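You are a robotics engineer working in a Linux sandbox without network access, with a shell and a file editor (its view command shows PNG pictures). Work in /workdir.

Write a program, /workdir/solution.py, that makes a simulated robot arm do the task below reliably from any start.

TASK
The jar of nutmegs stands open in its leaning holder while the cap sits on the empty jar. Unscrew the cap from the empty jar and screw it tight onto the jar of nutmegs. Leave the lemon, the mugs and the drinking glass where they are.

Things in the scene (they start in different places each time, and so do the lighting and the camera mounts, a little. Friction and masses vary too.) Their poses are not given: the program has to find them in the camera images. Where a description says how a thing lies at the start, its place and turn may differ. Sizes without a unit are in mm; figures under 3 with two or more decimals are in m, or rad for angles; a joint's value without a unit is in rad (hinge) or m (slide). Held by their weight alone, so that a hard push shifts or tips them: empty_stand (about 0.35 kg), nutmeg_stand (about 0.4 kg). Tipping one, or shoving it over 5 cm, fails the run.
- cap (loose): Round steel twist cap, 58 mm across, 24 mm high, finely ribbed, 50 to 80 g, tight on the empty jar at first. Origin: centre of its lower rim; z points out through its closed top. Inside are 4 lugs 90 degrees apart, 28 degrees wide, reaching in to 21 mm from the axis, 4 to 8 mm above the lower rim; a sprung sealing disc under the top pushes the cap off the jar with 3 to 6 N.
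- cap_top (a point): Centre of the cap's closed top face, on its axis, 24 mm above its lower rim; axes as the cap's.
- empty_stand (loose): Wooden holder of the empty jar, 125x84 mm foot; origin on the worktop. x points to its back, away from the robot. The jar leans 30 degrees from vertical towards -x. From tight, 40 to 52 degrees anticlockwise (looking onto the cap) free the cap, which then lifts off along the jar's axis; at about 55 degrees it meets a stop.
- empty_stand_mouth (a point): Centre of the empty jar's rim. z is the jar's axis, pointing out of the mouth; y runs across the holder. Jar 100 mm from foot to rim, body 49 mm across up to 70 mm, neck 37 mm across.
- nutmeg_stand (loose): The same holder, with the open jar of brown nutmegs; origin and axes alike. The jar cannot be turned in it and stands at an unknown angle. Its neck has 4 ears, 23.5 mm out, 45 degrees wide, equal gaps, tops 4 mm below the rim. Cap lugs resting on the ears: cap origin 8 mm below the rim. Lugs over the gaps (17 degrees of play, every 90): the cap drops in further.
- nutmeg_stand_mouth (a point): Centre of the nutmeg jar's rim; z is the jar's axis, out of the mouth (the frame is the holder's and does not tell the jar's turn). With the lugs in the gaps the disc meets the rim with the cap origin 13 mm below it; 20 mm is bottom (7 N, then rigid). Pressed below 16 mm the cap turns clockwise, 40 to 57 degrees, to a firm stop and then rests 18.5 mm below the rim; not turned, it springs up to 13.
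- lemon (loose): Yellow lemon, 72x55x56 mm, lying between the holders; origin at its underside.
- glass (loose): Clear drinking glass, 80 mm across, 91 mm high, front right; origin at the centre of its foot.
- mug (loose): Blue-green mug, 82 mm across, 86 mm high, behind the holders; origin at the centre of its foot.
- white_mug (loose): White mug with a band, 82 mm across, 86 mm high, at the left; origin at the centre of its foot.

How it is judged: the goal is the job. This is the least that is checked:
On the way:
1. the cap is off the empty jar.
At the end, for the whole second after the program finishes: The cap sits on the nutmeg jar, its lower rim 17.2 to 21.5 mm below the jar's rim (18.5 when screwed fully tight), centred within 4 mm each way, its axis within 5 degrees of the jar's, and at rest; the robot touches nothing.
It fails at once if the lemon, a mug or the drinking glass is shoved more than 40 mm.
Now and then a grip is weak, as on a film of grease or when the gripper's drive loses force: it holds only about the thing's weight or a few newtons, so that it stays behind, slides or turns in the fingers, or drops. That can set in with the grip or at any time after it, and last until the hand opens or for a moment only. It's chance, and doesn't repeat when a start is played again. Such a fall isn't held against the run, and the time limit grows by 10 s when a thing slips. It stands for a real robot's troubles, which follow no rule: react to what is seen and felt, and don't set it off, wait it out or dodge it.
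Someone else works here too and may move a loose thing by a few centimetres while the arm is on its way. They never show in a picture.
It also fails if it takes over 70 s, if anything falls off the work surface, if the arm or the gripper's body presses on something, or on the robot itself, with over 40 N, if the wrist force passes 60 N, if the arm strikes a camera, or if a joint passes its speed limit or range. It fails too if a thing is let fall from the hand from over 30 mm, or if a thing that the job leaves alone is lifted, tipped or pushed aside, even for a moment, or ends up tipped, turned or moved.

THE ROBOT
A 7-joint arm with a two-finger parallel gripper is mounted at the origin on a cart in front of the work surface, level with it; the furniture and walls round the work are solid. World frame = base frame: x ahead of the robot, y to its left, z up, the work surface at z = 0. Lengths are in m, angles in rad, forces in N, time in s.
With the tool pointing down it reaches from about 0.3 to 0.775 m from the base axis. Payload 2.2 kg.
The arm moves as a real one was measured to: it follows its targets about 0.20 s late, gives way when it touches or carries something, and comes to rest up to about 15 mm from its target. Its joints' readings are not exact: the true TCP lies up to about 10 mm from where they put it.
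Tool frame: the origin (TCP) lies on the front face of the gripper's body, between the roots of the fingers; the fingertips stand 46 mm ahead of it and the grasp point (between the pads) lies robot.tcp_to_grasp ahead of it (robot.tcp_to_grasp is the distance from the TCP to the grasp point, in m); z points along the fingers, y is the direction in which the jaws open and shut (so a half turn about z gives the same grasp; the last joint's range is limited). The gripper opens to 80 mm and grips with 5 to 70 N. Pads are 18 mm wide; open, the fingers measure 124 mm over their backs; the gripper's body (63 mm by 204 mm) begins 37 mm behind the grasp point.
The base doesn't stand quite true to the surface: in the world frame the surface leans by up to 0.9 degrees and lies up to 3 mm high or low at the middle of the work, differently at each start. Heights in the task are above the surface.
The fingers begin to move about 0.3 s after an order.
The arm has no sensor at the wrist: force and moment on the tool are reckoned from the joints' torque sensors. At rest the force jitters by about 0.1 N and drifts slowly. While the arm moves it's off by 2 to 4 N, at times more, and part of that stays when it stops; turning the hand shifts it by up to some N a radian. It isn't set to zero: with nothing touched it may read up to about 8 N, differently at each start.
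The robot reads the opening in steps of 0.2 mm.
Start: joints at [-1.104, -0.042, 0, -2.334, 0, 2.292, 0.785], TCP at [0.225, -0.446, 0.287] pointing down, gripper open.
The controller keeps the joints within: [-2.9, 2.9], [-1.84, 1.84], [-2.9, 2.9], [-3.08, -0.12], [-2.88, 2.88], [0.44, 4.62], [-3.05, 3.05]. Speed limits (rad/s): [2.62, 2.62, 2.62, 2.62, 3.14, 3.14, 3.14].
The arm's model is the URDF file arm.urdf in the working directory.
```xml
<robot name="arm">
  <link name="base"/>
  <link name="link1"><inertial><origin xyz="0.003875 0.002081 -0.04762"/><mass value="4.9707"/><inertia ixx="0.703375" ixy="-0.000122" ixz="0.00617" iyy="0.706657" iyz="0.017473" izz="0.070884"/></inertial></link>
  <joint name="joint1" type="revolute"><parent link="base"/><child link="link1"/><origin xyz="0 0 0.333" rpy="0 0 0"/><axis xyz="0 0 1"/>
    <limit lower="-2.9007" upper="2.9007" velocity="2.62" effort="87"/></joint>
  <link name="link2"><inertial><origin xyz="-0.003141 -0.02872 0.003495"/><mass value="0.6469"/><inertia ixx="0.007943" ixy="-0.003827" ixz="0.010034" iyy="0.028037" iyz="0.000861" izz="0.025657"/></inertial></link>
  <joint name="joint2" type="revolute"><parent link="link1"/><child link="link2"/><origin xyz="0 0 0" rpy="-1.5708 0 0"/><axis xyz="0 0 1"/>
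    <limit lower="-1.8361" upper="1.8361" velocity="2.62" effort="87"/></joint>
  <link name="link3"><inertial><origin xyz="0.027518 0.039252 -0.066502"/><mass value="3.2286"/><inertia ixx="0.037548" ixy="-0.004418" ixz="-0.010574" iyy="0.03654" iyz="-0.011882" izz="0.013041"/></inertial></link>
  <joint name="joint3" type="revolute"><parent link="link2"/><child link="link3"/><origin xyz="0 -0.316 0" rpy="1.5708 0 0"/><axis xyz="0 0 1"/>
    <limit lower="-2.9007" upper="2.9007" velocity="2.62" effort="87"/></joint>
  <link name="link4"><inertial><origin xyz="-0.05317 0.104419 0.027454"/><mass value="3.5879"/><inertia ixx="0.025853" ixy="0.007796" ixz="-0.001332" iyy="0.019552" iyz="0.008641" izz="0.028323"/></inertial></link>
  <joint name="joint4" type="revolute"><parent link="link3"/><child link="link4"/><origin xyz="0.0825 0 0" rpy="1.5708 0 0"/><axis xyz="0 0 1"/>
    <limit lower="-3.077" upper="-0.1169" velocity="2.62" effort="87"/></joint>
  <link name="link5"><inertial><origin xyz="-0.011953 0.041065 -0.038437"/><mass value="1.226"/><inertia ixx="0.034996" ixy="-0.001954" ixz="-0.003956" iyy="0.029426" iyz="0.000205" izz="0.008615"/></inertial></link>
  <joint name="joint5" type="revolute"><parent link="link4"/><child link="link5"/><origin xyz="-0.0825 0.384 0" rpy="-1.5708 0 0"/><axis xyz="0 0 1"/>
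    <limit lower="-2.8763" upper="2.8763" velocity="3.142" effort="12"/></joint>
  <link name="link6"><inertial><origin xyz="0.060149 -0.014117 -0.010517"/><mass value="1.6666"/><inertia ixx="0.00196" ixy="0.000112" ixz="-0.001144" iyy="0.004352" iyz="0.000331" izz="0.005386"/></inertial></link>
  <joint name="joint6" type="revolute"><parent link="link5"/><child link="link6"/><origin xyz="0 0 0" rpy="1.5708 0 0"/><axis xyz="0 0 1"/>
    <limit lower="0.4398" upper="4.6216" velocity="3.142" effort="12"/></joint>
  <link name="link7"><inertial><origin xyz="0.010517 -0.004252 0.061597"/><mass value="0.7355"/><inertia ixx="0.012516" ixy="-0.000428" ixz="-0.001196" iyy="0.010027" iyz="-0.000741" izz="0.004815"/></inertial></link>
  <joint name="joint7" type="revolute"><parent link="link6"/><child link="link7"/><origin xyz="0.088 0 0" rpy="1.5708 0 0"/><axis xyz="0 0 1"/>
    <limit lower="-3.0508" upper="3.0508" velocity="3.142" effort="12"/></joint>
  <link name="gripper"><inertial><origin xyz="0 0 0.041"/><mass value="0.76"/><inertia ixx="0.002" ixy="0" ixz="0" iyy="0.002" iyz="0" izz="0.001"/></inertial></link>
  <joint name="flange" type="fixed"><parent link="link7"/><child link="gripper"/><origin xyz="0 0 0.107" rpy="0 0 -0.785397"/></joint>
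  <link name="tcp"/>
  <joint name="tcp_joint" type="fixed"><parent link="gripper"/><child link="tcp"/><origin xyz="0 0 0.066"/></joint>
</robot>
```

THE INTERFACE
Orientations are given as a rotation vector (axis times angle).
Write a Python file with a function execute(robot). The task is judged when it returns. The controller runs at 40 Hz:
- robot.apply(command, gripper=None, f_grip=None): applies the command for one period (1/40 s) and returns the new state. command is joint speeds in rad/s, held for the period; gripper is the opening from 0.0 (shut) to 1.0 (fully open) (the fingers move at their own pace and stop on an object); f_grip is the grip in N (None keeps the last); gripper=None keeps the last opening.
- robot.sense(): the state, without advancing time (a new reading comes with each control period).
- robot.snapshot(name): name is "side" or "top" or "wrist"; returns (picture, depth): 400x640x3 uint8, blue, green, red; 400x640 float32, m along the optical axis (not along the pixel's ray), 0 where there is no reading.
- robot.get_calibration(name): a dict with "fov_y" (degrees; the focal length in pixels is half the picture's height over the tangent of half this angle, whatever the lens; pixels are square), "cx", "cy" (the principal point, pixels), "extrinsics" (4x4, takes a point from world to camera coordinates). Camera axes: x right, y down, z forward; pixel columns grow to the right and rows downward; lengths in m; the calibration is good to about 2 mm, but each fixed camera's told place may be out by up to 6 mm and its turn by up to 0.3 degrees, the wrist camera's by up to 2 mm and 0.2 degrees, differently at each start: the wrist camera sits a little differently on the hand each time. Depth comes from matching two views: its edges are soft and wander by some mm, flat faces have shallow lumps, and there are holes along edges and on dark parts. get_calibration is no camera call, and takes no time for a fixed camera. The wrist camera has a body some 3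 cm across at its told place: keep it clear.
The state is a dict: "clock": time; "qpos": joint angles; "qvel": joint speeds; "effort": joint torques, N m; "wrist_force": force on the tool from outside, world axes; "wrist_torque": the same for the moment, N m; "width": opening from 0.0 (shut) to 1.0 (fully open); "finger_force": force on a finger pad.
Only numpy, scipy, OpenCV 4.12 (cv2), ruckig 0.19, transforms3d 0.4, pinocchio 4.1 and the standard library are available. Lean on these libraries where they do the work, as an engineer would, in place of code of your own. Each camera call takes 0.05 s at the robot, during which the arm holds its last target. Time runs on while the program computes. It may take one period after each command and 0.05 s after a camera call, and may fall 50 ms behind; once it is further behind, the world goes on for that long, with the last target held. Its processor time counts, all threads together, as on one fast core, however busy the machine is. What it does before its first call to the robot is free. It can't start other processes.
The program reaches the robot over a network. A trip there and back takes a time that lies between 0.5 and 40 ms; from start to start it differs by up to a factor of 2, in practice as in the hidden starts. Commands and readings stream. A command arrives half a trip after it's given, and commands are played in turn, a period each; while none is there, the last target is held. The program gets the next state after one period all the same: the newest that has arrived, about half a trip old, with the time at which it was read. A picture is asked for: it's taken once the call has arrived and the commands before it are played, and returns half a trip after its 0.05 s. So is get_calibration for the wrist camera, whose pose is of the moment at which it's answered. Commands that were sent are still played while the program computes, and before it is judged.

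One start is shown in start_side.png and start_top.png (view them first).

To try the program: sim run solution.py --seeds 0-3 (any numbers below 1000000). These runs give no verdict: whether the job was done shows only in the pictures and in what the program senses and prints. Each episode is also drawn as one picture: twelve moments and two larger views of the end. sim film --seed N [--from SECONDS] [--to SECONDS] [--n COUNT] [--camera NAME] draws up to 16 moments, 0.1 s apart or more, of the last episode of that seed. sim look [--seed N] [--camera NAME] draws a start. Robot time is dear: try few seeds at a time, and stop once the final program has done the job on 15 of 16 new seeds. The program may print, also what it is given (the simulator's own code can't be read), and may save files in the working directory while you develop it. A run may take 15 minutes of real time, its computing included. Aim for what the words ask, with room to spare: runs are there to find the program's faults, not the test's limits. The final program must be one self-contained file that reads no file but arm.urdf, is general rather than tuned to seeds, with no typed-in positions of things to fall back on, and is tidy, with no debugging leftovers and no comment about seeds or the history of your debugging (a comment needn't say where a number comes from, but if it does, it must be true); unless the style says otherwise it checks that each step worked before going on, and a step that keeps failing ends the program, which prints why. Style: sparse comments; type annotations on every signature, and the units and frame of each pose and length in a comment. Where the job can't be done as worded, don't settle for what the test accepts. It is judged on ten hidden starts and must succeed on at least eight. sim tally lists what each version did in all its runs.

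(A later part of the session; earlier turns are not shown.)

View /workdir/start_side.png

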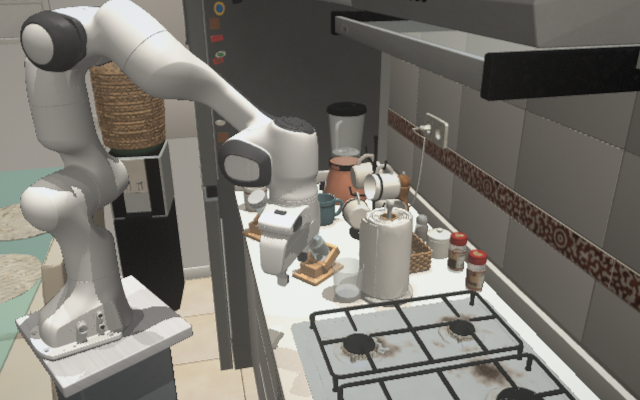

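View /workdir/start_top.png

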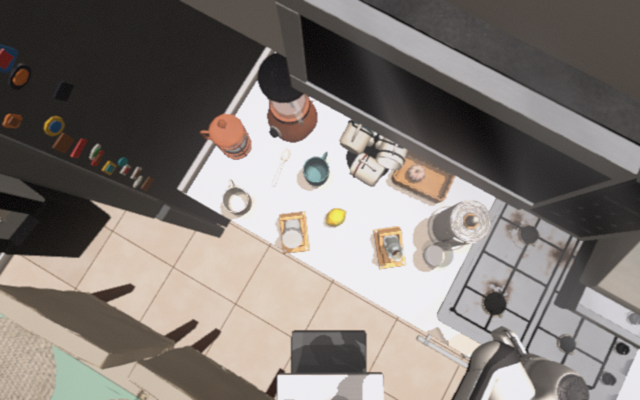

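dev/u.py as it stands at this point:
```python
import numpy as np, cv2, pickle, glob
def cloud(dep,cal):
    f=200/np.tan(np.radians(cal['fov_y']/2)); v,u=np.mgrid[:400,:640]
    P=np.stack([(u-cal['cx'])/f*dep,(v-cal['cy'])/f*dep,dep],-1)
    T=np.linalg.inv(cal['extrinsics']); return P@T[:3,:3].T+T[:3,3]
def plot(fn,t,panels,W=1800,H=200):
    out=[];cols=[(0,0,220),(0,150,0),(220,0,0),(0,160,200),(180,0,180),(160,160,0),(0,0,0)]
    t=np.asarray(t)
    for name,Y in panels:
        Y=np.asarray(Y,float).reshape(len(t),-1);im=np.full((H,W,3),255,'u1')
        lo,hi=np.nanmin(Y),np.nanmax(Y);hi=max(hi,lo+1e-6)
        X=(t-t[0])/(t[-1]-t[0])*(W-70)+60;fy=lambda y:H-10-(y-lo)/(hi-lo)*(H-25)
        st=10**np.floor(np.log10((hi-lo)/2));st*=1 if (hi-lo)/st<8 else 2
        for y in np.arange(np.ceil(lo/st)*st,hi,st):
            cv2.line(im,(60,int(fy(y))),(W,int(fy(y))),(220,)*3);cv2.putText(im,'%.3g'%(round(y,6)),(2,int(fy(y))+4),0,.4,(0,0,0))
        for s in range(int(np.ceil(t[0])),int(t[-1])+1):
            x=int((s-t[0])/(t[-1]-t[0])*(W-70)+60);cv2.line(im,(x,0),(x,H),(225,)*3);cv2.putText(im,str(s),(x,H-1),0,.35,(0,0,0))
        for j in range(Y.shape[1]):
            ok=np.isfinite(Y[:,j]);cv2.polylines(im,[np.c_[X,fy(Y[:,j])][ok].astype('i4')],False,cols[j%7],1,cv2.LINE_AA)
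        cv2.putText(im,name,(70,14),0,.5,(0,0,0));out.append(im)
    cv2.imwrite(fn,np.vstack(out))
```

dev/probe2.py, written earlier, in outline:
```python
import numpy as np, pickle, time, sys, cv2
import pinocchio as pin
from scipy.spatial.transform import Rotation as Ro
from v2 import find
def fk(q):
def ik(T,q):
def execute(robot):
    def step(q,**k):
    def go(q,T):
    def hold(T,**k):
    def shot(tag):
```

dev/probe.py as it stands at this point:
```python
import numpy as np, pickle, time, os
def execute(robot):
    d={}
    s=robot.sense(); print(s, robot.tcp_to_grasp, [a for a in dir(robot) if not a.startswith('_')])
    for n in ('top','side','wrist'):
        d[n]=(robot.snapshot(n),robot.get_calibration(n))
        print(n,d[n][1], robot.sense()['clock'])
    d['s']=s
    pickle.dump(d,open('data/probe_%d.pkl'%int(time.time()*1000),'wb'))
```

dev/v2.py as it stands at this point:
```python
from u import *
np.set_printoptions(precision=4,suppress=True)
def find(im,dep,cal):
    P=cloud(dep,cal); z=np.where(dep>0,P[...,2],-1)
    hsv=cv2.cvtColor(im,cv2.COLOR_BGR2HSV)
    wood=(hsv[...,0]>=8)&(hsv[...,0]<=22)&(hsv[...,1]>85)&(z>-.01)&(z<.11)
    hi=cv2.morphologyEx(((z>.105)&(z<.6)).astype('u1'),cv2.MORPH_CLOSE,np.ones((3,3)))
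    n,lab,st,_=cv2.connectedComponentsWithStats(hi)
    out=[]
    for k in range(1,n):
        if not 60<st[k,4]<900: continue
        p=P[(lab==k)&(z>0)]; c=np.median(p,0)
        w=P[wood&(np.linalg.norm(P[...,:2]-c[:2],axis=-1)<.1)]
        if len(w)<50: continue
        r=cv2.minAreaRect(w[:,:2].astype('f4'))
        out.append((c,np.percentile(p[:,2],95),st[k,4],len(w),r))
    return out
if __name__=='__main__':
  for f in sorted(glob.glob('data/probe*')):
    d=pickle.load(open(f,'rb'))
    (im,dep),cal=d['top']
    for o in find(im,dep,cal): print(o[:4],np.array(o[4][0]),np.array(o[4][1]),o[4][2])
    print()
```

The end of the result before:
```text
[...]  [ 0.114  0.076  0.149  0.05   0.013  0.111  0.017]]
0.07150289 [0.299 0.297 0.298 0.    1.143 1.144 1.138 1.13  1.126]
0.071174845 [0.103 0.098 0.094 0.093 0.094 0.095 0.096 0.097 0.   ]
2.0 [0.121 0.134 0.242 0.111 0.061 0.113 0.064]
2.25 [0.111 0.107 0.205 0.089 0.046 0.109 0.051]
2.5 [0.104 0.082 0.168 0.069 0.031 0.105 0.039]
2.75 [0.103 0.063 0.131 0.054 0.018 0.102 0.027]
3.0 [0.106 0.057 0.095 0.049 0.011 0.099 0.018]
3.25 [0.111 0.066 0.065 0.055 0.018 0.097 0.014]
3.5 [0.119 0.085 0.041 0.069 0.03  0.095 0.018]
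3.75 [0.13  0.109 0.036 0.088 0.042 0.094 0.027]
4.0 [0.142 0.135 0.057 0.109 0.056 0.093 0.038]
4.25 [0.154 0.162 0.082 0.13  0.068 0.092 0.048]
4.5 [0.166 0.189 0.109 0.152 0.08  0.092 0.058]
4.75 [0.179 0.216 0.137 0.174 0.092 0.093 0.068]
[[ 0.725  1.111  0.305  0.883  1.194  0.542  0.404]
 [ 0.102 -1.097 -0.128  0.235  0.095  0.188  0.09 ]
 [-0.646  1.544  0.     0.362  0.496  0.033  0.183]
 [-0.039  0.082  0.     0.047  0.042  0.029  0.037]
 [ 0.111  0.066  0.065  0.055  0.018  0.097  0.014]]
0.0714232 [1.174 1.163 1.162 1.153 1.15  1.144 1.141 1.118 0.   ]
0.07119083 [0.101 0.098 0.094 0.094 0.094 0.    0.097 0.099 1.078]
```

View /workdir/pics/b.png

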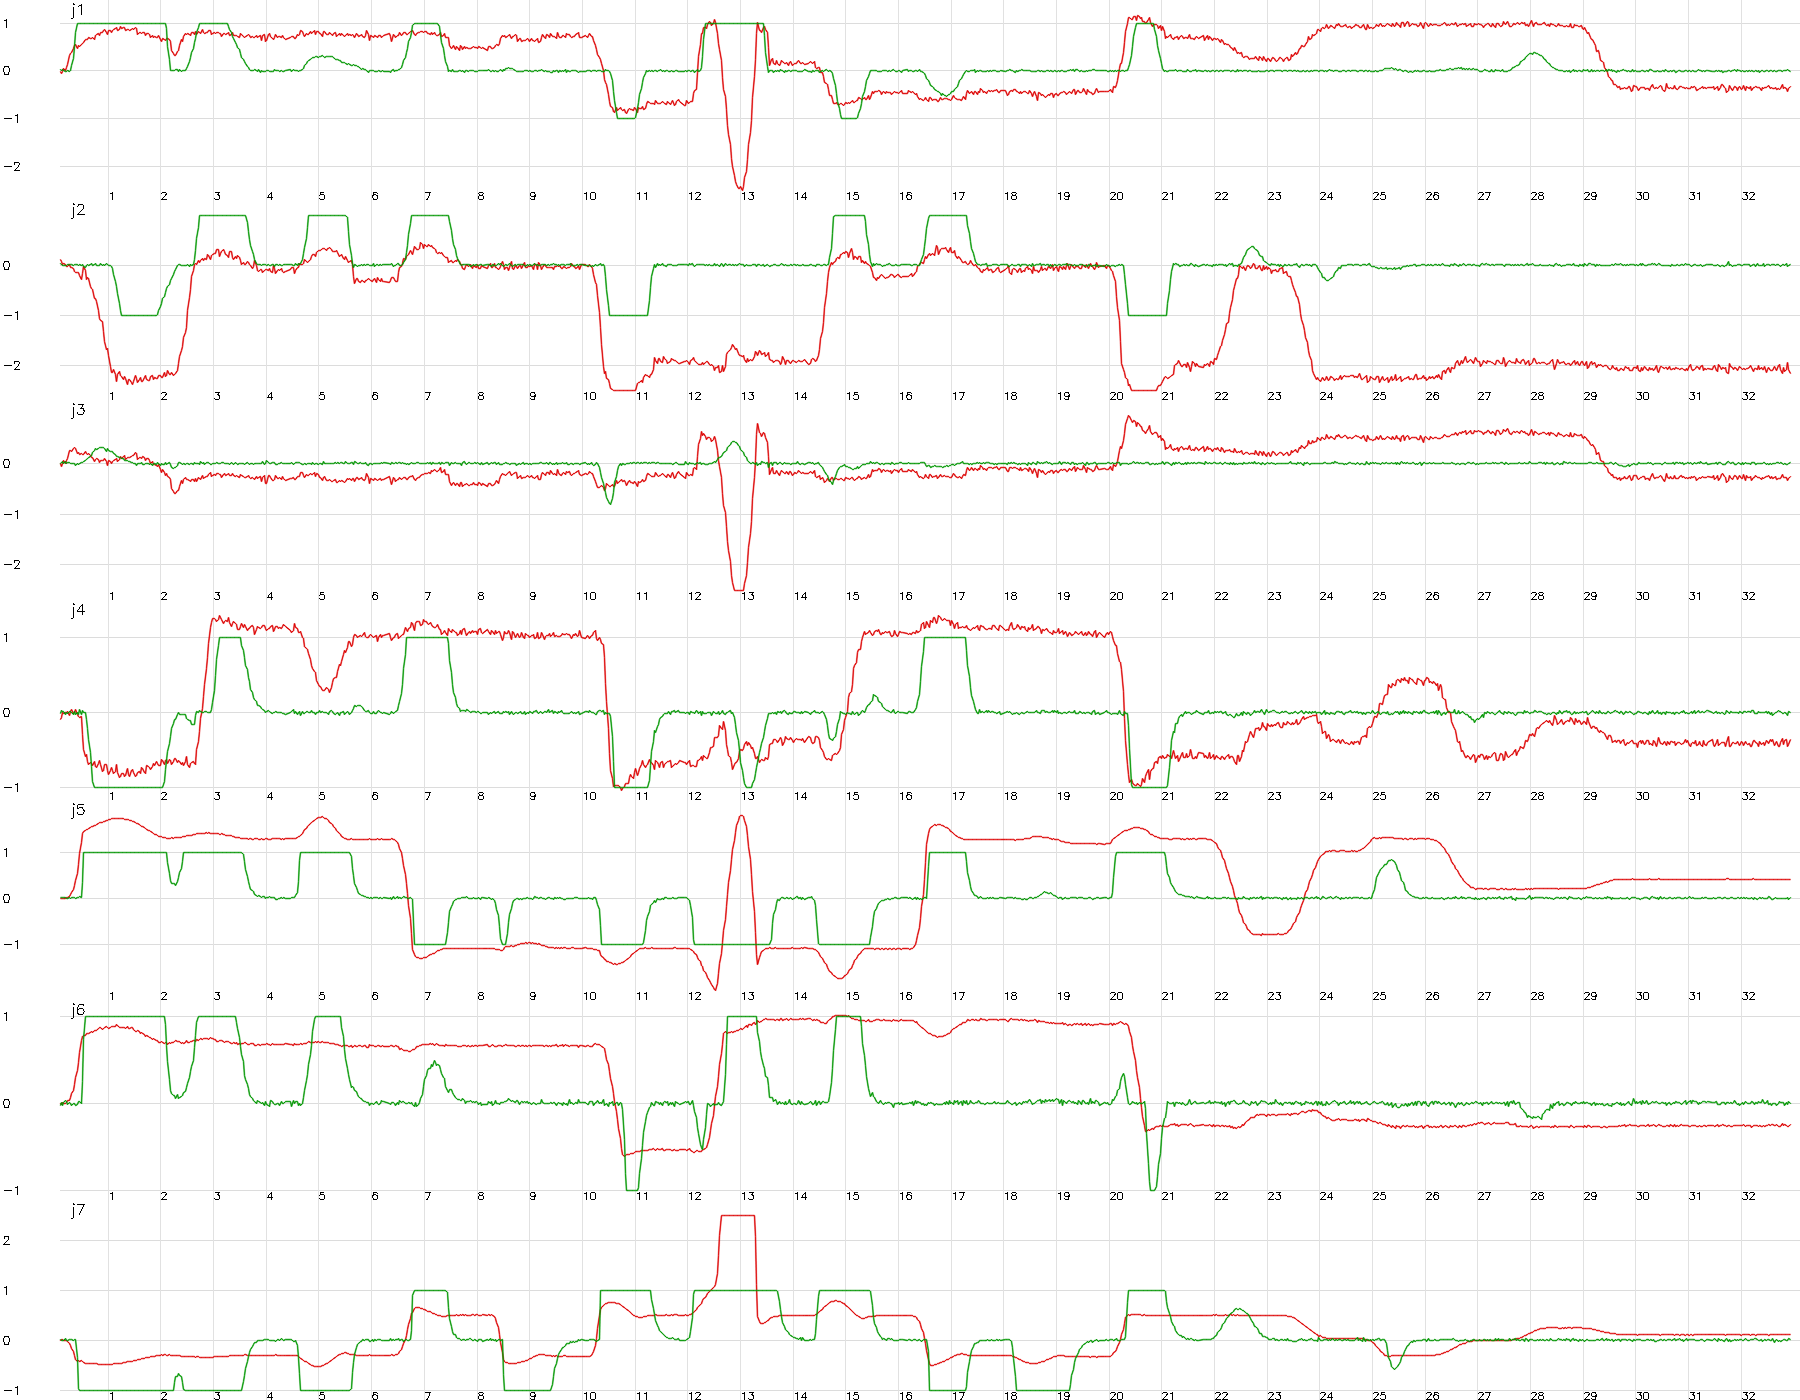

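```bash
cd /workdir; cat > dev/v6.py <<'E'
from u import *
import time
from scipy.optimize import least_squares, minimize
from scipy.spatial.transform import Rotation as Ro
np.set_printoptions(precision=2,suppress=True,linewidth=160)
def proj(P,cal):
    f=200/np.tan(np.radians(cal['fov_y']/2));E=cal['extrinsics'];p=P@E[:3,:3].T+E[:3,3]
    return (p[...,:2]/p[...,2:]*f+[cal['cx'],cal['cy']]).astype('f4')
def rect(img,cal,c,R,half=.04,res=.0004,interp=cv2.INTER_LINEAR):
    g=np.arange(-half,half+1e-9,res);X,Y=np.meshgrid(g,g)
    uv=proj(c+X[...,None]*R[:,0]+Y[...,None]*R[:,1],cal)
    return cv2.remap(img,uv,None,interp),X,Y
rows=[]
for k,f in enumerate(sorted(glob.glob('data/p2*'))):
    top,shots,log=pickle.load(open(f,'rb'))
    row=[]
    for tag,(im,dep),cal,s in shots[:10]:
        P=cloud(dep,cal); T=tag[2]; ax=-T[:3,2]
        d={'far':.15,'axial':.11,'near':.085,'roll':.085,'far2':.15}[tag[0]]
        if tag[0]!='roll':R=T[:3,:3]@np.diag([1,-1,-1])
        c=T[:3,3]-ax*d+(.06*T[:3,0] if tag[0]=='axial' else 0)
        L=(P-c)@R; ok=(dep>0)&(np.hypot(L[...,0],L[...,1])<.05)&(abs(L[...,2])<.03)
        hsv=cv2.cvtColor(im,cv2.COLOR_BGR2HSV)
        wood=(hsv[...,0]>=6)&(hsv[...,0]<=22)&(hsv[...,1]>100)&(dep>0)&(np.linalg.norm(P-c,axis=-1)<.17)&(abs(L[...,1])<.06)&(P[...,2]>-.01)
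        r=cv2.minAreaRect(P[wood][:,:2].astype('f4'));yaw=(r[2]+45)%90-45
        h=np.percentile(L[ok,2],90)
        if tag[1]:
            p=P[ok&(L[...,2]>h-.004)]
            for i in range(3):
                c=p.mean(0);n=np.linalg.svd(p-c,full_matrices=False)[2][2];n*=np.sign(n[2]);p=P[ok&(abs((P-c)@n)<.0012)&(np.linalg.norm(P-c,axis=-1)<.024)]
            rms=np.std((p-c)@n)
            x=np.cross(R[:,1],n);x/=np.linalg.norm(x);Rc=np.c_[x,np.cross(n,x),n]
            M=(abs((P-c)@n)<.002)&(dep>0)
            m,X,Y=rect(M.astype('f4'),cal,c,Rc)
            m=cv2.morphologyEx((m>.5).astype('u1'),cv2.MORPH_CLOSE,np.ones((5,5)))
            ct=max(cv2.findContours(m,0,1)[0],key=len)[:,0]*.0004-.04
            r=least_squares(lambda p:np.linalg.norm(ct-p[:2],axis=1)-p[2],[0,0,.029],loss='cauchy',f_scale=.0005).x
            c=c+Rc[:,:2]@r[:2]
            g,X,Y=rect(im.astype('f4').mean(-1),cal,c,Rc)
            w=np.clip((.026-np.hypot(X,Y))/.003,0,1);hp=(g-cv2.GaussianBlur(g*w,None,6)/(cv2.GaussianBlur(w,None,6)+1e-9))*w
            A=np.arange(0,180,1.);sel=w>0
            sc=np.array([np.sum(np.bincount(((X[sel]*np.cos(a)+Y[sel]*np.sin(a))/.0006+70).astype(int),hp[sel])**2) for a in np.radians(A)])
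            print('cap',tag[0],c*1e3,'r',r[2]*1e3,'tilt',np.degrees(np.arccos(n[2])),'yaw %.1f %.1f'%(np.degrees(np.arctan2(-n[1],-n[0])),yaw),'rms %.2f'%(rms*1e3),'grain',A[sc.argmax()],sc.max()/np.median(sc))
            v=cv2.cvtColor(np.clip(128+(g-np.median(g[sel]))*8,0,255).astype('u1'),cv2.COLOR_GRAY2BGR);cv2.circle(v,(100,100),72,(0,0,255))
        else:
            R2=Ro.from_euler('ZY',[yaw,-30],degrees=True).as_matrix()
            L=(P-c)@R2;h=np.percentile(L[ok,2],97)
            c=c+R2[:,2]*(h-.004)
            H=np.where(dep>0,L[...,2]-h,-.1).astype('f4')
            m,X,Y=rect(H,cal,c,R2);m=np.clip((m+.010)/.004,0,1)
            def tmpl(p):
                x,y=X-p[0]/1e3,Y-p[1]/1e3;r=np.hypot(x,y);a=abs((np.arctan2(y,x)-p[2]/20+np.pi/4)%(np.pi/2)-np.pi/4)
                sd=np.maximum(.0185-r,np.minimum(.0235-r,(np.pi/8-a)*r))
                return np.clip(.5+sd/.002,0,1),r
            mm=cv2.morphologyEx((m>.5).astype('u1'),cv2.MORPH_CLOSE,np.ones((3,3)))
            ct=max(cv2.findContours(mm,0,1)[0],key=len);fill=cv2.drawContours(np.zeros_like(mm),[ct],0,1,-1)
            x0,y0=X[fill>0].mean(),Y[fill>0].mean();ph=np.angle(np.sum(((X-x0)+1j*(Y-y0))[fill>0]**4))/4
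            r=least_squares(lambda p:(tmpl(p)[0]-fill).ravel(),[x0*1e3,y0*1e3,ph*20])
            c=c+R2[:,:2]@r.x[:2]/1e3+R2[:,2]*.004
            L=(P-c)@R2;rr=np.hypot(L[...,0],L[...,1]);aa=abs((np.arctan2(L[...,1],L[...,0])-r.x[2]/20+np.pi/4)%(np.pi/2)-np.pi/4)
            e=(rr>.0195)&(rr<.022)&(aa<.28)&(L[...,2]>-.01)&(dep>0)
            pl=np.linalg.lstsq(np.c_[L[e][:,:2],np.ones(e.sum())],L[e][:,2],rcond=None)[0]
            print('jar',tag[0],c*1e3,'yaw %.1f'%yaw,'phase %.1f %.1f'%(np.degrees(ph),np.degrees(r.x[2]/20)),'d',r.x[:2]-[x0*1e3,y0*1e3],'cost',r.cost,'ears',np.degrees(pl[:2]),pl[2]*1e3)
            v,_,_=rect(cv2.convertScaleAbs(im,alpha=1.3),cal,c-R2[:,2]*.004,R2)
            t=tmpl([0,0,r.x[2]])[0]>.5
            cv2.drawContours(v,cv2.findContours(t.astype('u1'),0,1)[0],-1,(0,0,255))
        row.append(cv2.resize(v,None,fx=1.8,fy=1.8))
    rows+=[np.hstack(row[:5]),np.hstack(row[5:])]
cv2.imwrite('pics/a.png',np.vstack(rows))
E
python3 dev/v6.py
cat > dev/k.py <<'E'
import sys;sys.path.insert(0,'dev')
from probe2 import *
def ik6(T,q,q3):
    q=q.copy()
    for i in range(200):
        A=fk(q);e=np.r_[T[:3,3]-A[:3,3],pin.log3(T[:3,:3]@A[:3,:3].T)]
        J=pin.computeFrameJacobian(m,D,q,F,pin.LOCAL_WORLD_ALIGNED)
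        Ji=np.linalg.pinv(J);dq=Ji@e+(np.eye(7)-Ji@J)@np.array([0,0,q3-q[2],0,0,0,0])
        q+=dq*min(1,.1/abs(dq).max())
    J=J.copy();J[:3]/=.15
    return q,np.linalg.svd(np.delete(J,2,1))[1][-1],np.linalg.svd(J)[1][-1]
np.set_printoptions(precision=2,linewidth=200)
for x,y,yaw in((.46,-.2,-.1),(.46,-.15,-.25),(.6,-.2,.25),(.55,-.1,-.2),(.55,.1,-.25),(.55,.17,.25),(.62,.06,0),(.52,.05,0.1)):
  for d,dx in((.03,0),(.1,-.05)):
    Rj=Ro.from_euler('ZY',[yaw,-np.pi/6]).as_matrix();T=np.eye(4);T[:3,:3]=Rj@np.diag([1,-1,-1]);T[:3,3]=[x,y,.12]+Rj@[dx,0,d]
    print(x,y,yaw,d)
    for q3 in(-.8,0,.8): print('   ',*ik6(T,np.array([-q3,.3,q3,-2.3,0,2.7,.8]),q3))
E
python3 dev/k.py
```

View /workdir/pics/a.png

```text
cap far [ 575.28 -222.9   139.95] r 27.453173031573634 tilt 30.291560989708774 yaw 7.7 -0.2 rms 0.54 grain 2.0 55.779290768076244
cap axial [ 573.7  -221.67  138.53] r 27.48495026793479 tilt 30.206789375139845 yaw 7.8 4.6 rms 0.55 grain 2.0 89.4349179391634
cap near [ 574.94 -222.23  139.58] r 27.953368425493217 tilt 30.181899021309395 yaw 7.7 1.6 rms 0.51 grain 2.0 89.84633751272854
cap roll [ 575.27 -221.84  139.82] r 28.05080516530702 tilt 30.157875215582948 yaw 7.6 0.2 rms 0.51 grain 2.0 96.59313832997931
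cap far2 [ 575.29 -223.05  139.92] r 27.637087226830392 tilt 30.247207332301464 yaw 7.5 6.2 rms 0.53 grain 2.0 53.96088644203448
jar far [595.3  71.2 136.6] yaw -15.3 phase 28.0 28.7 d [ 0.09 -0.12] cost 248.36307794087207 ears [-1.26  1.09] -3.503184212921118
jar axial [639.55  74.77 161.42] yaw -14.1 phase 0.5 46.9 d [16.97 11.08] cost 416.866393561888 ears [0. 0.] 0.0
jar near [593.59  70.38 136.  ] yaw -8.9 phase 22.7 22.8 d [ 0.25 -0.06] cost 261.36449582322393 ears [-1.5  -1.05] -3.646534821027329
jar roll [593.93  70.65 136.15] yaw -10.5 phase 24.0 23.9 d [0.13 0.09] cost 265.2636372156902 ears [-1.24 -1.38] -3.712575648409163
jar far2 [594.93  71.26 136.39] yaw -15.3 phase 28.8 28.4 d [ 0.08 -0.15] cost 227.62911417885556 ears [-1.64  1.22] -3.269798063425955
jar far [ 587.62 -107.17  133.62] yaw 14.4 phase 2.1 2.9 d [ 0.02 -0.02] cost 199.89207478294037 ears [-1.69 -2.23] -3.496986070069342
jar axial [ 625.65 -104.71  155.62] yaw 14.8 phase -0.7 -47.0 d [ 15.69 -17.91] cost 640.5314858705694 ears [0. 0.] 0.0
jar near [ 586.64 -106.68  133.87] yaw 13.3 phase 3.7 3.9 d [0.21 0.13] cost 251.2031581135058 ears [-2.13 -1.32] -3.7785885792620357
jar roll [ 586.42 -106.86  133.92] yaw 16.9 phase -0.6 0.6 d [0.26 0.38] cost 266.99759370698746 ears [-17.9  -68.05] 10.518228950732595
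jar far2 [ 587.44 -107.39  133.63] yaw 15.8 phase 1.6 1.6 d [ 0.15 -0.05] cost 198.0484475011735 ears [-1.95 -1.73] -3.3671210802872977
cap far [574.45 167.06 139.26] r 27.811162839239397 tilt 29.910868570677412 yaw -1.6 3.2 rms 0.54 grain 178.0 42.09740470540329
cap axial [571.5  167.98 137.29] r 27.548849169888776 tilt 29.663033910010995 yaw -1.3 1.9 rms 0.56 grain 179.0 27.355015739754954
cap near [572.86 166.55 138.29] r 27.972310159021458 tilt 29.825155390677235 yaw -1.6 3.5 rms 0.51 grain 178.0 66.17872983925929
cap roll [572.28 166.7  137.97] r 28.033220787825098 tilt 29.825162307718347 yaw -1.8 6.3 rms 0.51 grain 178.0 78.36712375471069
cap far2 [574.11 167.09 139.11] r 27.73279110002 tilt 29.87109329372763 yaw -1.5 4.4 rms 0.53 grain 178.0 42.263418722398995
0.46 -0.2 -0.1 0.03
    [ 0.1   0.5  -0.8  -2.42 -1.29  3.74  1.73] 0.18618045398186536 0.1892890680964397
    [-0.66  0.33 -0.   -2.54 -0.97  3.47  1.24] 0.08051033873943743 0.10602880891234098
    [-1.22  0.38  0.8  -2.64  0.24  3.41  0.11] 0.1289662480547426 0.2564007030670325
0.46 -0.2 -0.1 0.1
    [ 0.48  0.   -0.8  -2.65  1.79  3.03 -1.19] 0.14703473898633654 0.1470403185928081
    [-0.32  0.    0.   -2.65  1.79  3.03 -1.19] 0.14277201330743183 0.1427752029167817
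    [-1.12  0.    0.8  -2.65  1.79  3.03 -1.19] 0.13704905822930988 0.13705035897907183
0.46 -0.15 -0.25 0.03
    [ 0.29  0.39 -0.8  -2.62 -0.89  3.6   1.57] 0.14742075483986758 0.18513816431190602
    [-0.37  0.26  0.   -2.71 -0.17  3.5   0.84] 0.1533429381321443 0.18192445697865758
    [-0.99  0.36  0.8  -2.66  0.65  3.54  0.06] 0.14572189667220925 0.20920168792449237
0.46 -0.15 -0.25 0.1
    [ 0.93  0.46 -1.53 -2.81 -1.15  3.76  1.8 ] 1.3031166905052804e-06 0.22786296726801994
    [-0.42 -0.01  0.   -2.97 -0.26  3.48  0.88] 0.11964091408043238 0.1233418978510877
    [-1.07  0.05  0.8  -2.51  2.84  3.21 -2.08] 0.021726232806257587 0.03875118651356317
0.6 -0.2 0.25 0.03
    [ 0.43  0.67 -0.8  -2.04  1.55  2.5  -0.94] 0.3931954060055634 0.403688175875384
    [-0.28  0.49  0.   -2.07  1.14  2.86 -0.81] 0.22746908428411217 0.252545459342454
    [-1.23  0.76  0.8  -2.12 -0.79  3.    0.63] 0.12543789918472378 0.3037255995136905
0.6 -0.2 0.25 0.1
    [ 0.4   0.39 -0.8  -2.27  1.41  2.6  -1.01] 0.3473311822761289 0.3565882337018437
    [-0.36  0.27 -0.   -2.3   1.16  2.82 -0.91] 0.24340125882421113 0.25205933919432444
    [-1.18  0.37  0.8  -2.37  0.62  3.02 -0.54] 0.1277724619418999 0.24164045617710597
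0.55 -0.1 -0.2 0.03
    [ 0.39  0.56 -0.8  -2.24 -1.37  3.55  2.23] 0.09405883612694814 0.10041200702023581
    [-0.16  0.38 -0.   -2.48  0.09  3.38  0.74] 0.08961913466214821 0.190199599864606
    [-0.74  0.57  0.8  -2.24  1.38  3.58 -0.63] 0.10733072039793871 0.11173129980770306
0.55 -0.1 -0.2 0.1
    [ 0.48  0.19 -0.8  -2.7  -0.69  3.42  1.42] 0.06516294286743841 0.10848030325575547
    [-0.15  0.13 -0.   -2.75  0.11  3.4   0.73] 0.08869906022256643 0.1021396998857148
    [-0.78  0.2   0.8  -2.66  0.9   3.44  0.02] 0.060453259991236706 0.09494935127587736
0.55 0.1 -0.25 0.03
    [ 0.88  0.47 -0.75 -2.42 -0.59  3.26  1.9 ] 0.007997091037423036 0.2237254135554954
    [ 0.95  0.5  -0.58 -2.39  0.79  3.25  0.72] 1.5674807285092934e-16 0.17424769859456904
    [-0.67  0.5   0.8  -2.27 -1.68  2.68  2.56] 0.3112085727685632 0.3126333563793301
0.55 0.1 -0.25 0.1
    [ 1.54  0.4  -1.03 -2.61  0.93  3.2   0.71] 5.487573885169537e-10 0.17095391098197935
    [ 0.15  0.11 -0.   -2.52 -1.47  2.94  2.61] 0.1852273620500258 0.18565141605520766
    [-0.64  0.17  0.8  -2.51 -1.54  2.84  2.62] 0.2312341342757479 0.23210237379882973
0.55 0.17 0.25 0.03
    [ 0.5   0.46 -0.39 -2.24 -1.28  3.35  2.06] 5.4514182470400835e-15 0.05406865790751352
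    [ 0.36  0.41 -0.   -2.41  0.27  3.35  0.62] 0.0673573628716887 0.1878218582383479
    [ 0.28  0.45  0.22 -2.24  1.3   3.35 -0.36] 9.404714800108662e-16 0.04793587228415011
0.55 0.17 0.25 0.1
    [ 0.94  0.23 -0.8  -2.62 -0.85  3.39  1.62] 0.04438882859542965 0.10178785736605311
    [ 0.38  0.16 -0.   -2.68  0.29  3.38  0.62] 0.07317415073396587 0.09918554631551353
    [-0.25  0.28  0.8  -2.52  1.26  3.47 -0.31] 0.0599006086867303 0.07405046874068777
0.62 0.06 0 0.03
    [ 1.    0.72 -0.8  -2.08  1.56  2.87 -0.24] 0.22442618805928533 0.23161064884326454
    [ 0.3   0.5  -0.11 -2.23  0.52  3.25  0.47] 0.0006719020233884502 0.19228335006071165
    [-0.77  0.69  0.8  -2.08 -1.63  2.78  2.08] 0.2680356959744058 0.27209673664408074
0.62 0.06 0 0.1
    [ 0.44  0.28 -0.46 -2.47 -0.79  3.29  1.62] 1.9476688054636215e-14 0.098322600072879
    [ 0.4   0.28 -0.12 -2.46  0.86  3.29  0.19] 4.486917730241026e-07 0.0806723189732607
    [-0.83  0.38  0.8  -2.34 -1.61  2.94  2.2 ] 0.1906003200437702 0.19156593470303623
0.52 0.05 0.1 0.03
    [ 0.69  0.47 -0.8  -2.45 -1.08  3.55  1.86] 0.10972121910518699 0.1457796130579828
    [ 0.09  0.32  0.   -2.59 -0.01  3.44  0.79] 0.12385542135392005 0.1834469550733606
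    [-0.5   0.47  0.8  -2.45  1.07  3.55 -0.29] 0.10805460080266319 0.14623818500033914
0.52 0.05 0.1 0.1
    [ 0.81  0.09 -0.8  -2.85 -0.32  3.45  1.05] 0.09463380251403852 0.10223220141283537
    [ 0.09  0.06  0.   -2.86 -0.02  3.44  0.79] 0.10876758132111403 0.10922468579737336
    [-0.64  0.08  0.8  -2.85  0.28  3.45  0.54] 0.09563585074136376 0.10292838328273714
```

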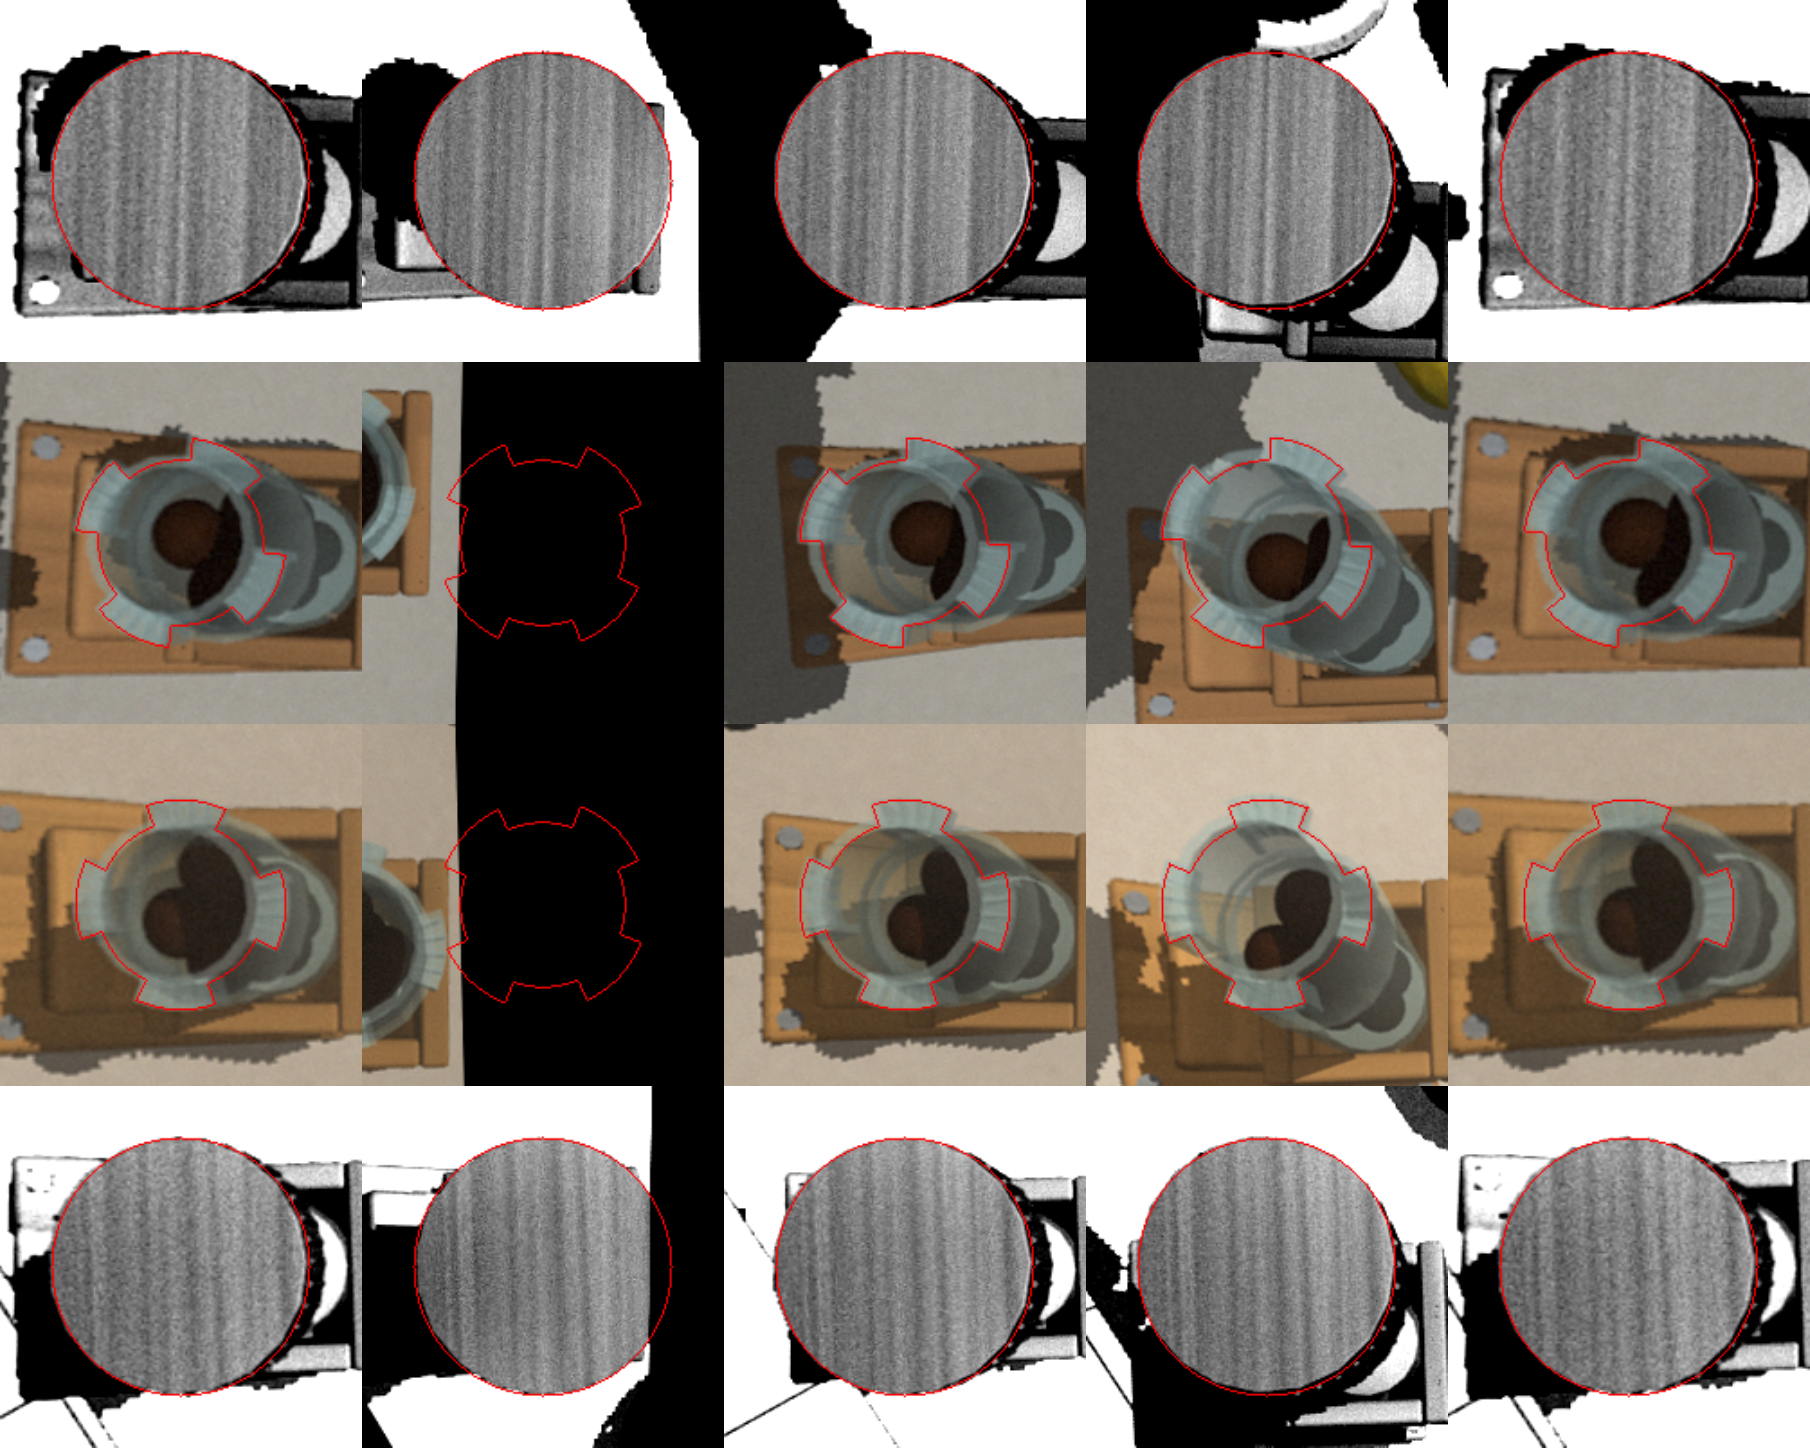

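```bash
cd /workdir; sed -i '/print/d; s/    s=robot.sense();.*/    s=robot.sense()/' dev/probe.py; cat > dev/probe.py <<'E'
import pickle, time
def execute(robot):
    d={n:(robot.snapshot(n),robot.get_calibration(n)) for n in ('top','side')}
    pickle.dump(d,open('data/probe_%d.pkl'%int(time.time()*1e6),'wb'))
E
sim run dev/probe.py --seeds 4-15 | tail -1; python3 dev/v2.py | grep -v '^$' | sed 's/np.float64//;s/np.int32//'
cat > dev/v7.py <<'E'
from u import *
ims=[]
for f in sorted(glob.glob('data/probe*'))[:16]:
    d=pickle.load(open(f,'rb'));(im,dep),cal=d['top'];P=cloud(dep,cal)[dep>0];C=im[dep>0];ok=(P[:,2]<.6)&(P[:,2]>-.05);P=P[ok];C=C[ok];o=np.argsort(P[:,2])
    H=np.zeros((300,480,3),'u1')
    for p,c in zip(P[o],C[o]):
        if p[2]>.1:c=cv2.applyColorMap(np.uint8([[min(255,p[2]/.4*255)]]),cv2.COLORMAP_JET)[0,0]
        cv2.circle(H,(int(210-p[1]*500),int(460-p[0]*500)),1,c.tolist(),-1)
    for k in range(-10,11):
        cv2.line(H,(210+50*k,0),(210+50*k,600),(90,90,90) if k else (255,0,255));cv2.line(H,(0,460-50*k),(800,460-50*k),(90,90,90) if k!=5 else (255,0,255))
    ims.append(H)
cv2.imwrite('pics/a.png',np.vstack([np.hstack(ims[i:i+4]) for i in range(0,16,4)]))
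E
python3 dev/v7.py
```

View /workdir/pics/a.png

```text
12 run
(array([ 0.6004, -0.0889,  0.1133]), (0.12564205284203356), (128), 649) [ 0.6046 -0.0894] [0.1237 0.0825] 13.229278564453125
(array([0.5727, 0.166 , 0.1296]), (0.14114311712879463), (315), 505) [0.5938 0.168 ] [0.1251 0.0847] 1.0327309370040894
(array([ 0.599 , -0.1987,  0.1154]), (0.1281187258954733), (143), 586) [ 0.6065 -0.1951] [0.1212 0.0799] 2.498818874359131
(array([0.5338, 0.0995, 0.1283]), (0.13804307768717244), (278), 386) [0.5584 0.099 ] [0.0791 0.115 ] 80.699951171875
(array([0.5689, 0.1103, 0.1116]), (0.12372775171873895), (126), 468) [0.5793 0.114 ] [0.0845 0.1194] 79.34001922607422
(array([ 0.4966, -0.1988,  0.128 ]), (0.13840681100606878), (313), 501) [ 0.5178 -0.2036] [0.0825 0.1218] 85.86839294433594
(array([0.6126, 0.0665, 0.1122]), (0.12679243045951302), (183), 577) [0.6208 0.0641] [0.0817 0.1209] 76.4268798828125
(array([ 0.586 , -0.212 ,  0.1311]), (0.14254697014084103), (324), 510) [ 0.6046 -0.2098] [0.1205 0.0797] 7.991420269012451
(array([0.6575, 0.0371, 0.1244]), (0.13389197059246966), (268), 385) [0.6649 0.0051] [0.143 0.118] 66.5724105834961
(array([ 0.5322, -0.2296,  0.1109]), (0.11936283796909886), (71), 432) [ 0.536  -0.2295] [0.0793 0.1153] 80.781982421875
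(array([0.6255, 0.0625, 0.1123]), (0.12012563287853081), (69), 437) [0.6304 0.0624] [0.0778 0.1199] 75.79444122314453
(array([ 0.5158, -0.1544,  0.1273]), (0.14008860638284037), (324), 385) [ 0.5366 -0.1525] [0.072 0.121] 85.69833374023438
(array([ 0.5847, -0.1682,  0.1395]), (0.1519510296864502), (373), 312) [ 0.6029 -0.1583] [0.1177 0.0705] 4.899055004119873
(array([ 0.5775, -0.0092,  0.1189]), (0.13740579346768242), (245), 356) [ 0.5849 -0.0062] [0.073 0.116] 85.20311737060547
(array([0.5883, 0.1491, 0.1291]), (0.1396194482442532), (323), 469) [0.6115 0.1542] [0.1212 0.0802] 8.024786949157715
(array([ 0.5747, -0.1258,  0.1123]), (0.12113118168958194), (83), 560) [ 0.5844 -0.124 ] [0.0803 0.1223] 82.53507995605469
(array([0.5763, 0.0754, 0.1161]), (0.13323449202042015), (183), 561) [0.5839 0.0781] [0.0825 0.1234] 79.28766632080078
(array([ 0.5209, -0.1021,  0.1338]), (0.14509733330043506), (301), 447) [ 0.5393 -0.0933] [0.1229 0.0799] 20.416940689086914
(array([ 0.5868, -0.2235,  0.1117]), (0.12096988797008956), (101), 587) [ 0.5958 -0.2275] [0.1203 0.0802] 7.48570442199707
(array([0.5653, 0.0266, 0.1274]), (0.13912460437672305), (276), 404) [0.5863 0.0286] [0.1216 0.0796] 16.646474838256836
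(array([0.5736, 0.1541, 0.1171]), (0.13061794268374272), (217), 446) [0.579  0.1587] [0.1187 0.0813] 7.747786045074463
(array([ 0.517 , -0.1888,  0.1358]), (0.15010976087949585), (308), 475) [ 0.5355 -0.1949] [0.0804 0.118 ] 77.91504669189453
(array([0.5437, 0.128 , 0.1143]), (0.1310353696215405), (202), 503) [0.5543 0.1251] [0.0813 0.1163] 76.77845001220703
(array([ 0.4492, -0.1162,  0.136 ]), (0.1492887977723621), (340), 488) [ 0.4649 -0.1269] [0.0812 0.1213] 66.06554412841797
(array([0.5519, 0.1678, 0.1276]), (0.13936193749141373), (243), 399) [0.5756 0.1635] [0.0757 0.1171] 81.52043914794922
(array([ 0.5045, -0.0964,  0.1128]), (0.12662956293471234), (173), 524) [ 0.5153 -0.0986] [0.0794 0.1201] 81.77442932128906
(array([0.6622, 0.0183, 0.1134]), (0.12527490054174487), (106), 667) [ 0.6742 -0.0038] [0.1247 0.1242] 10.578652381896973
(array([ 0.5566, -0.1226,  0.1319]), (0.14463410824823164), (365), 490) [ 0.5798 -0.1206] [0.1231 0.0824] 14.65597915649414
(array([0.6298, 0.0509, 0.128 ]), (0.13853525335252453), (285), 441) [0.649  0.0506] [0.0803 0.1191] 75.23242950439453
(array([ 0.5081, -0.2183,  0.1112]), (0.12062044922961412), (141), 559) [ 0.5166 -0.2183] [0.0797 0.122 ] 82.56829071044922
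(array([0.572 , 0.0378, 0.1136]), (0.1243833349783527), (142), 373) [0.5785 0.0433] [0.0773 0.1161] 77.1187744140625
(array([ 0.5257, -0.133 ,  0.1282]), (0.13767520867229052), (314), 353) [ 0.5442 -0.1352] [0.0761 0.1163] 68.79248809814453
```

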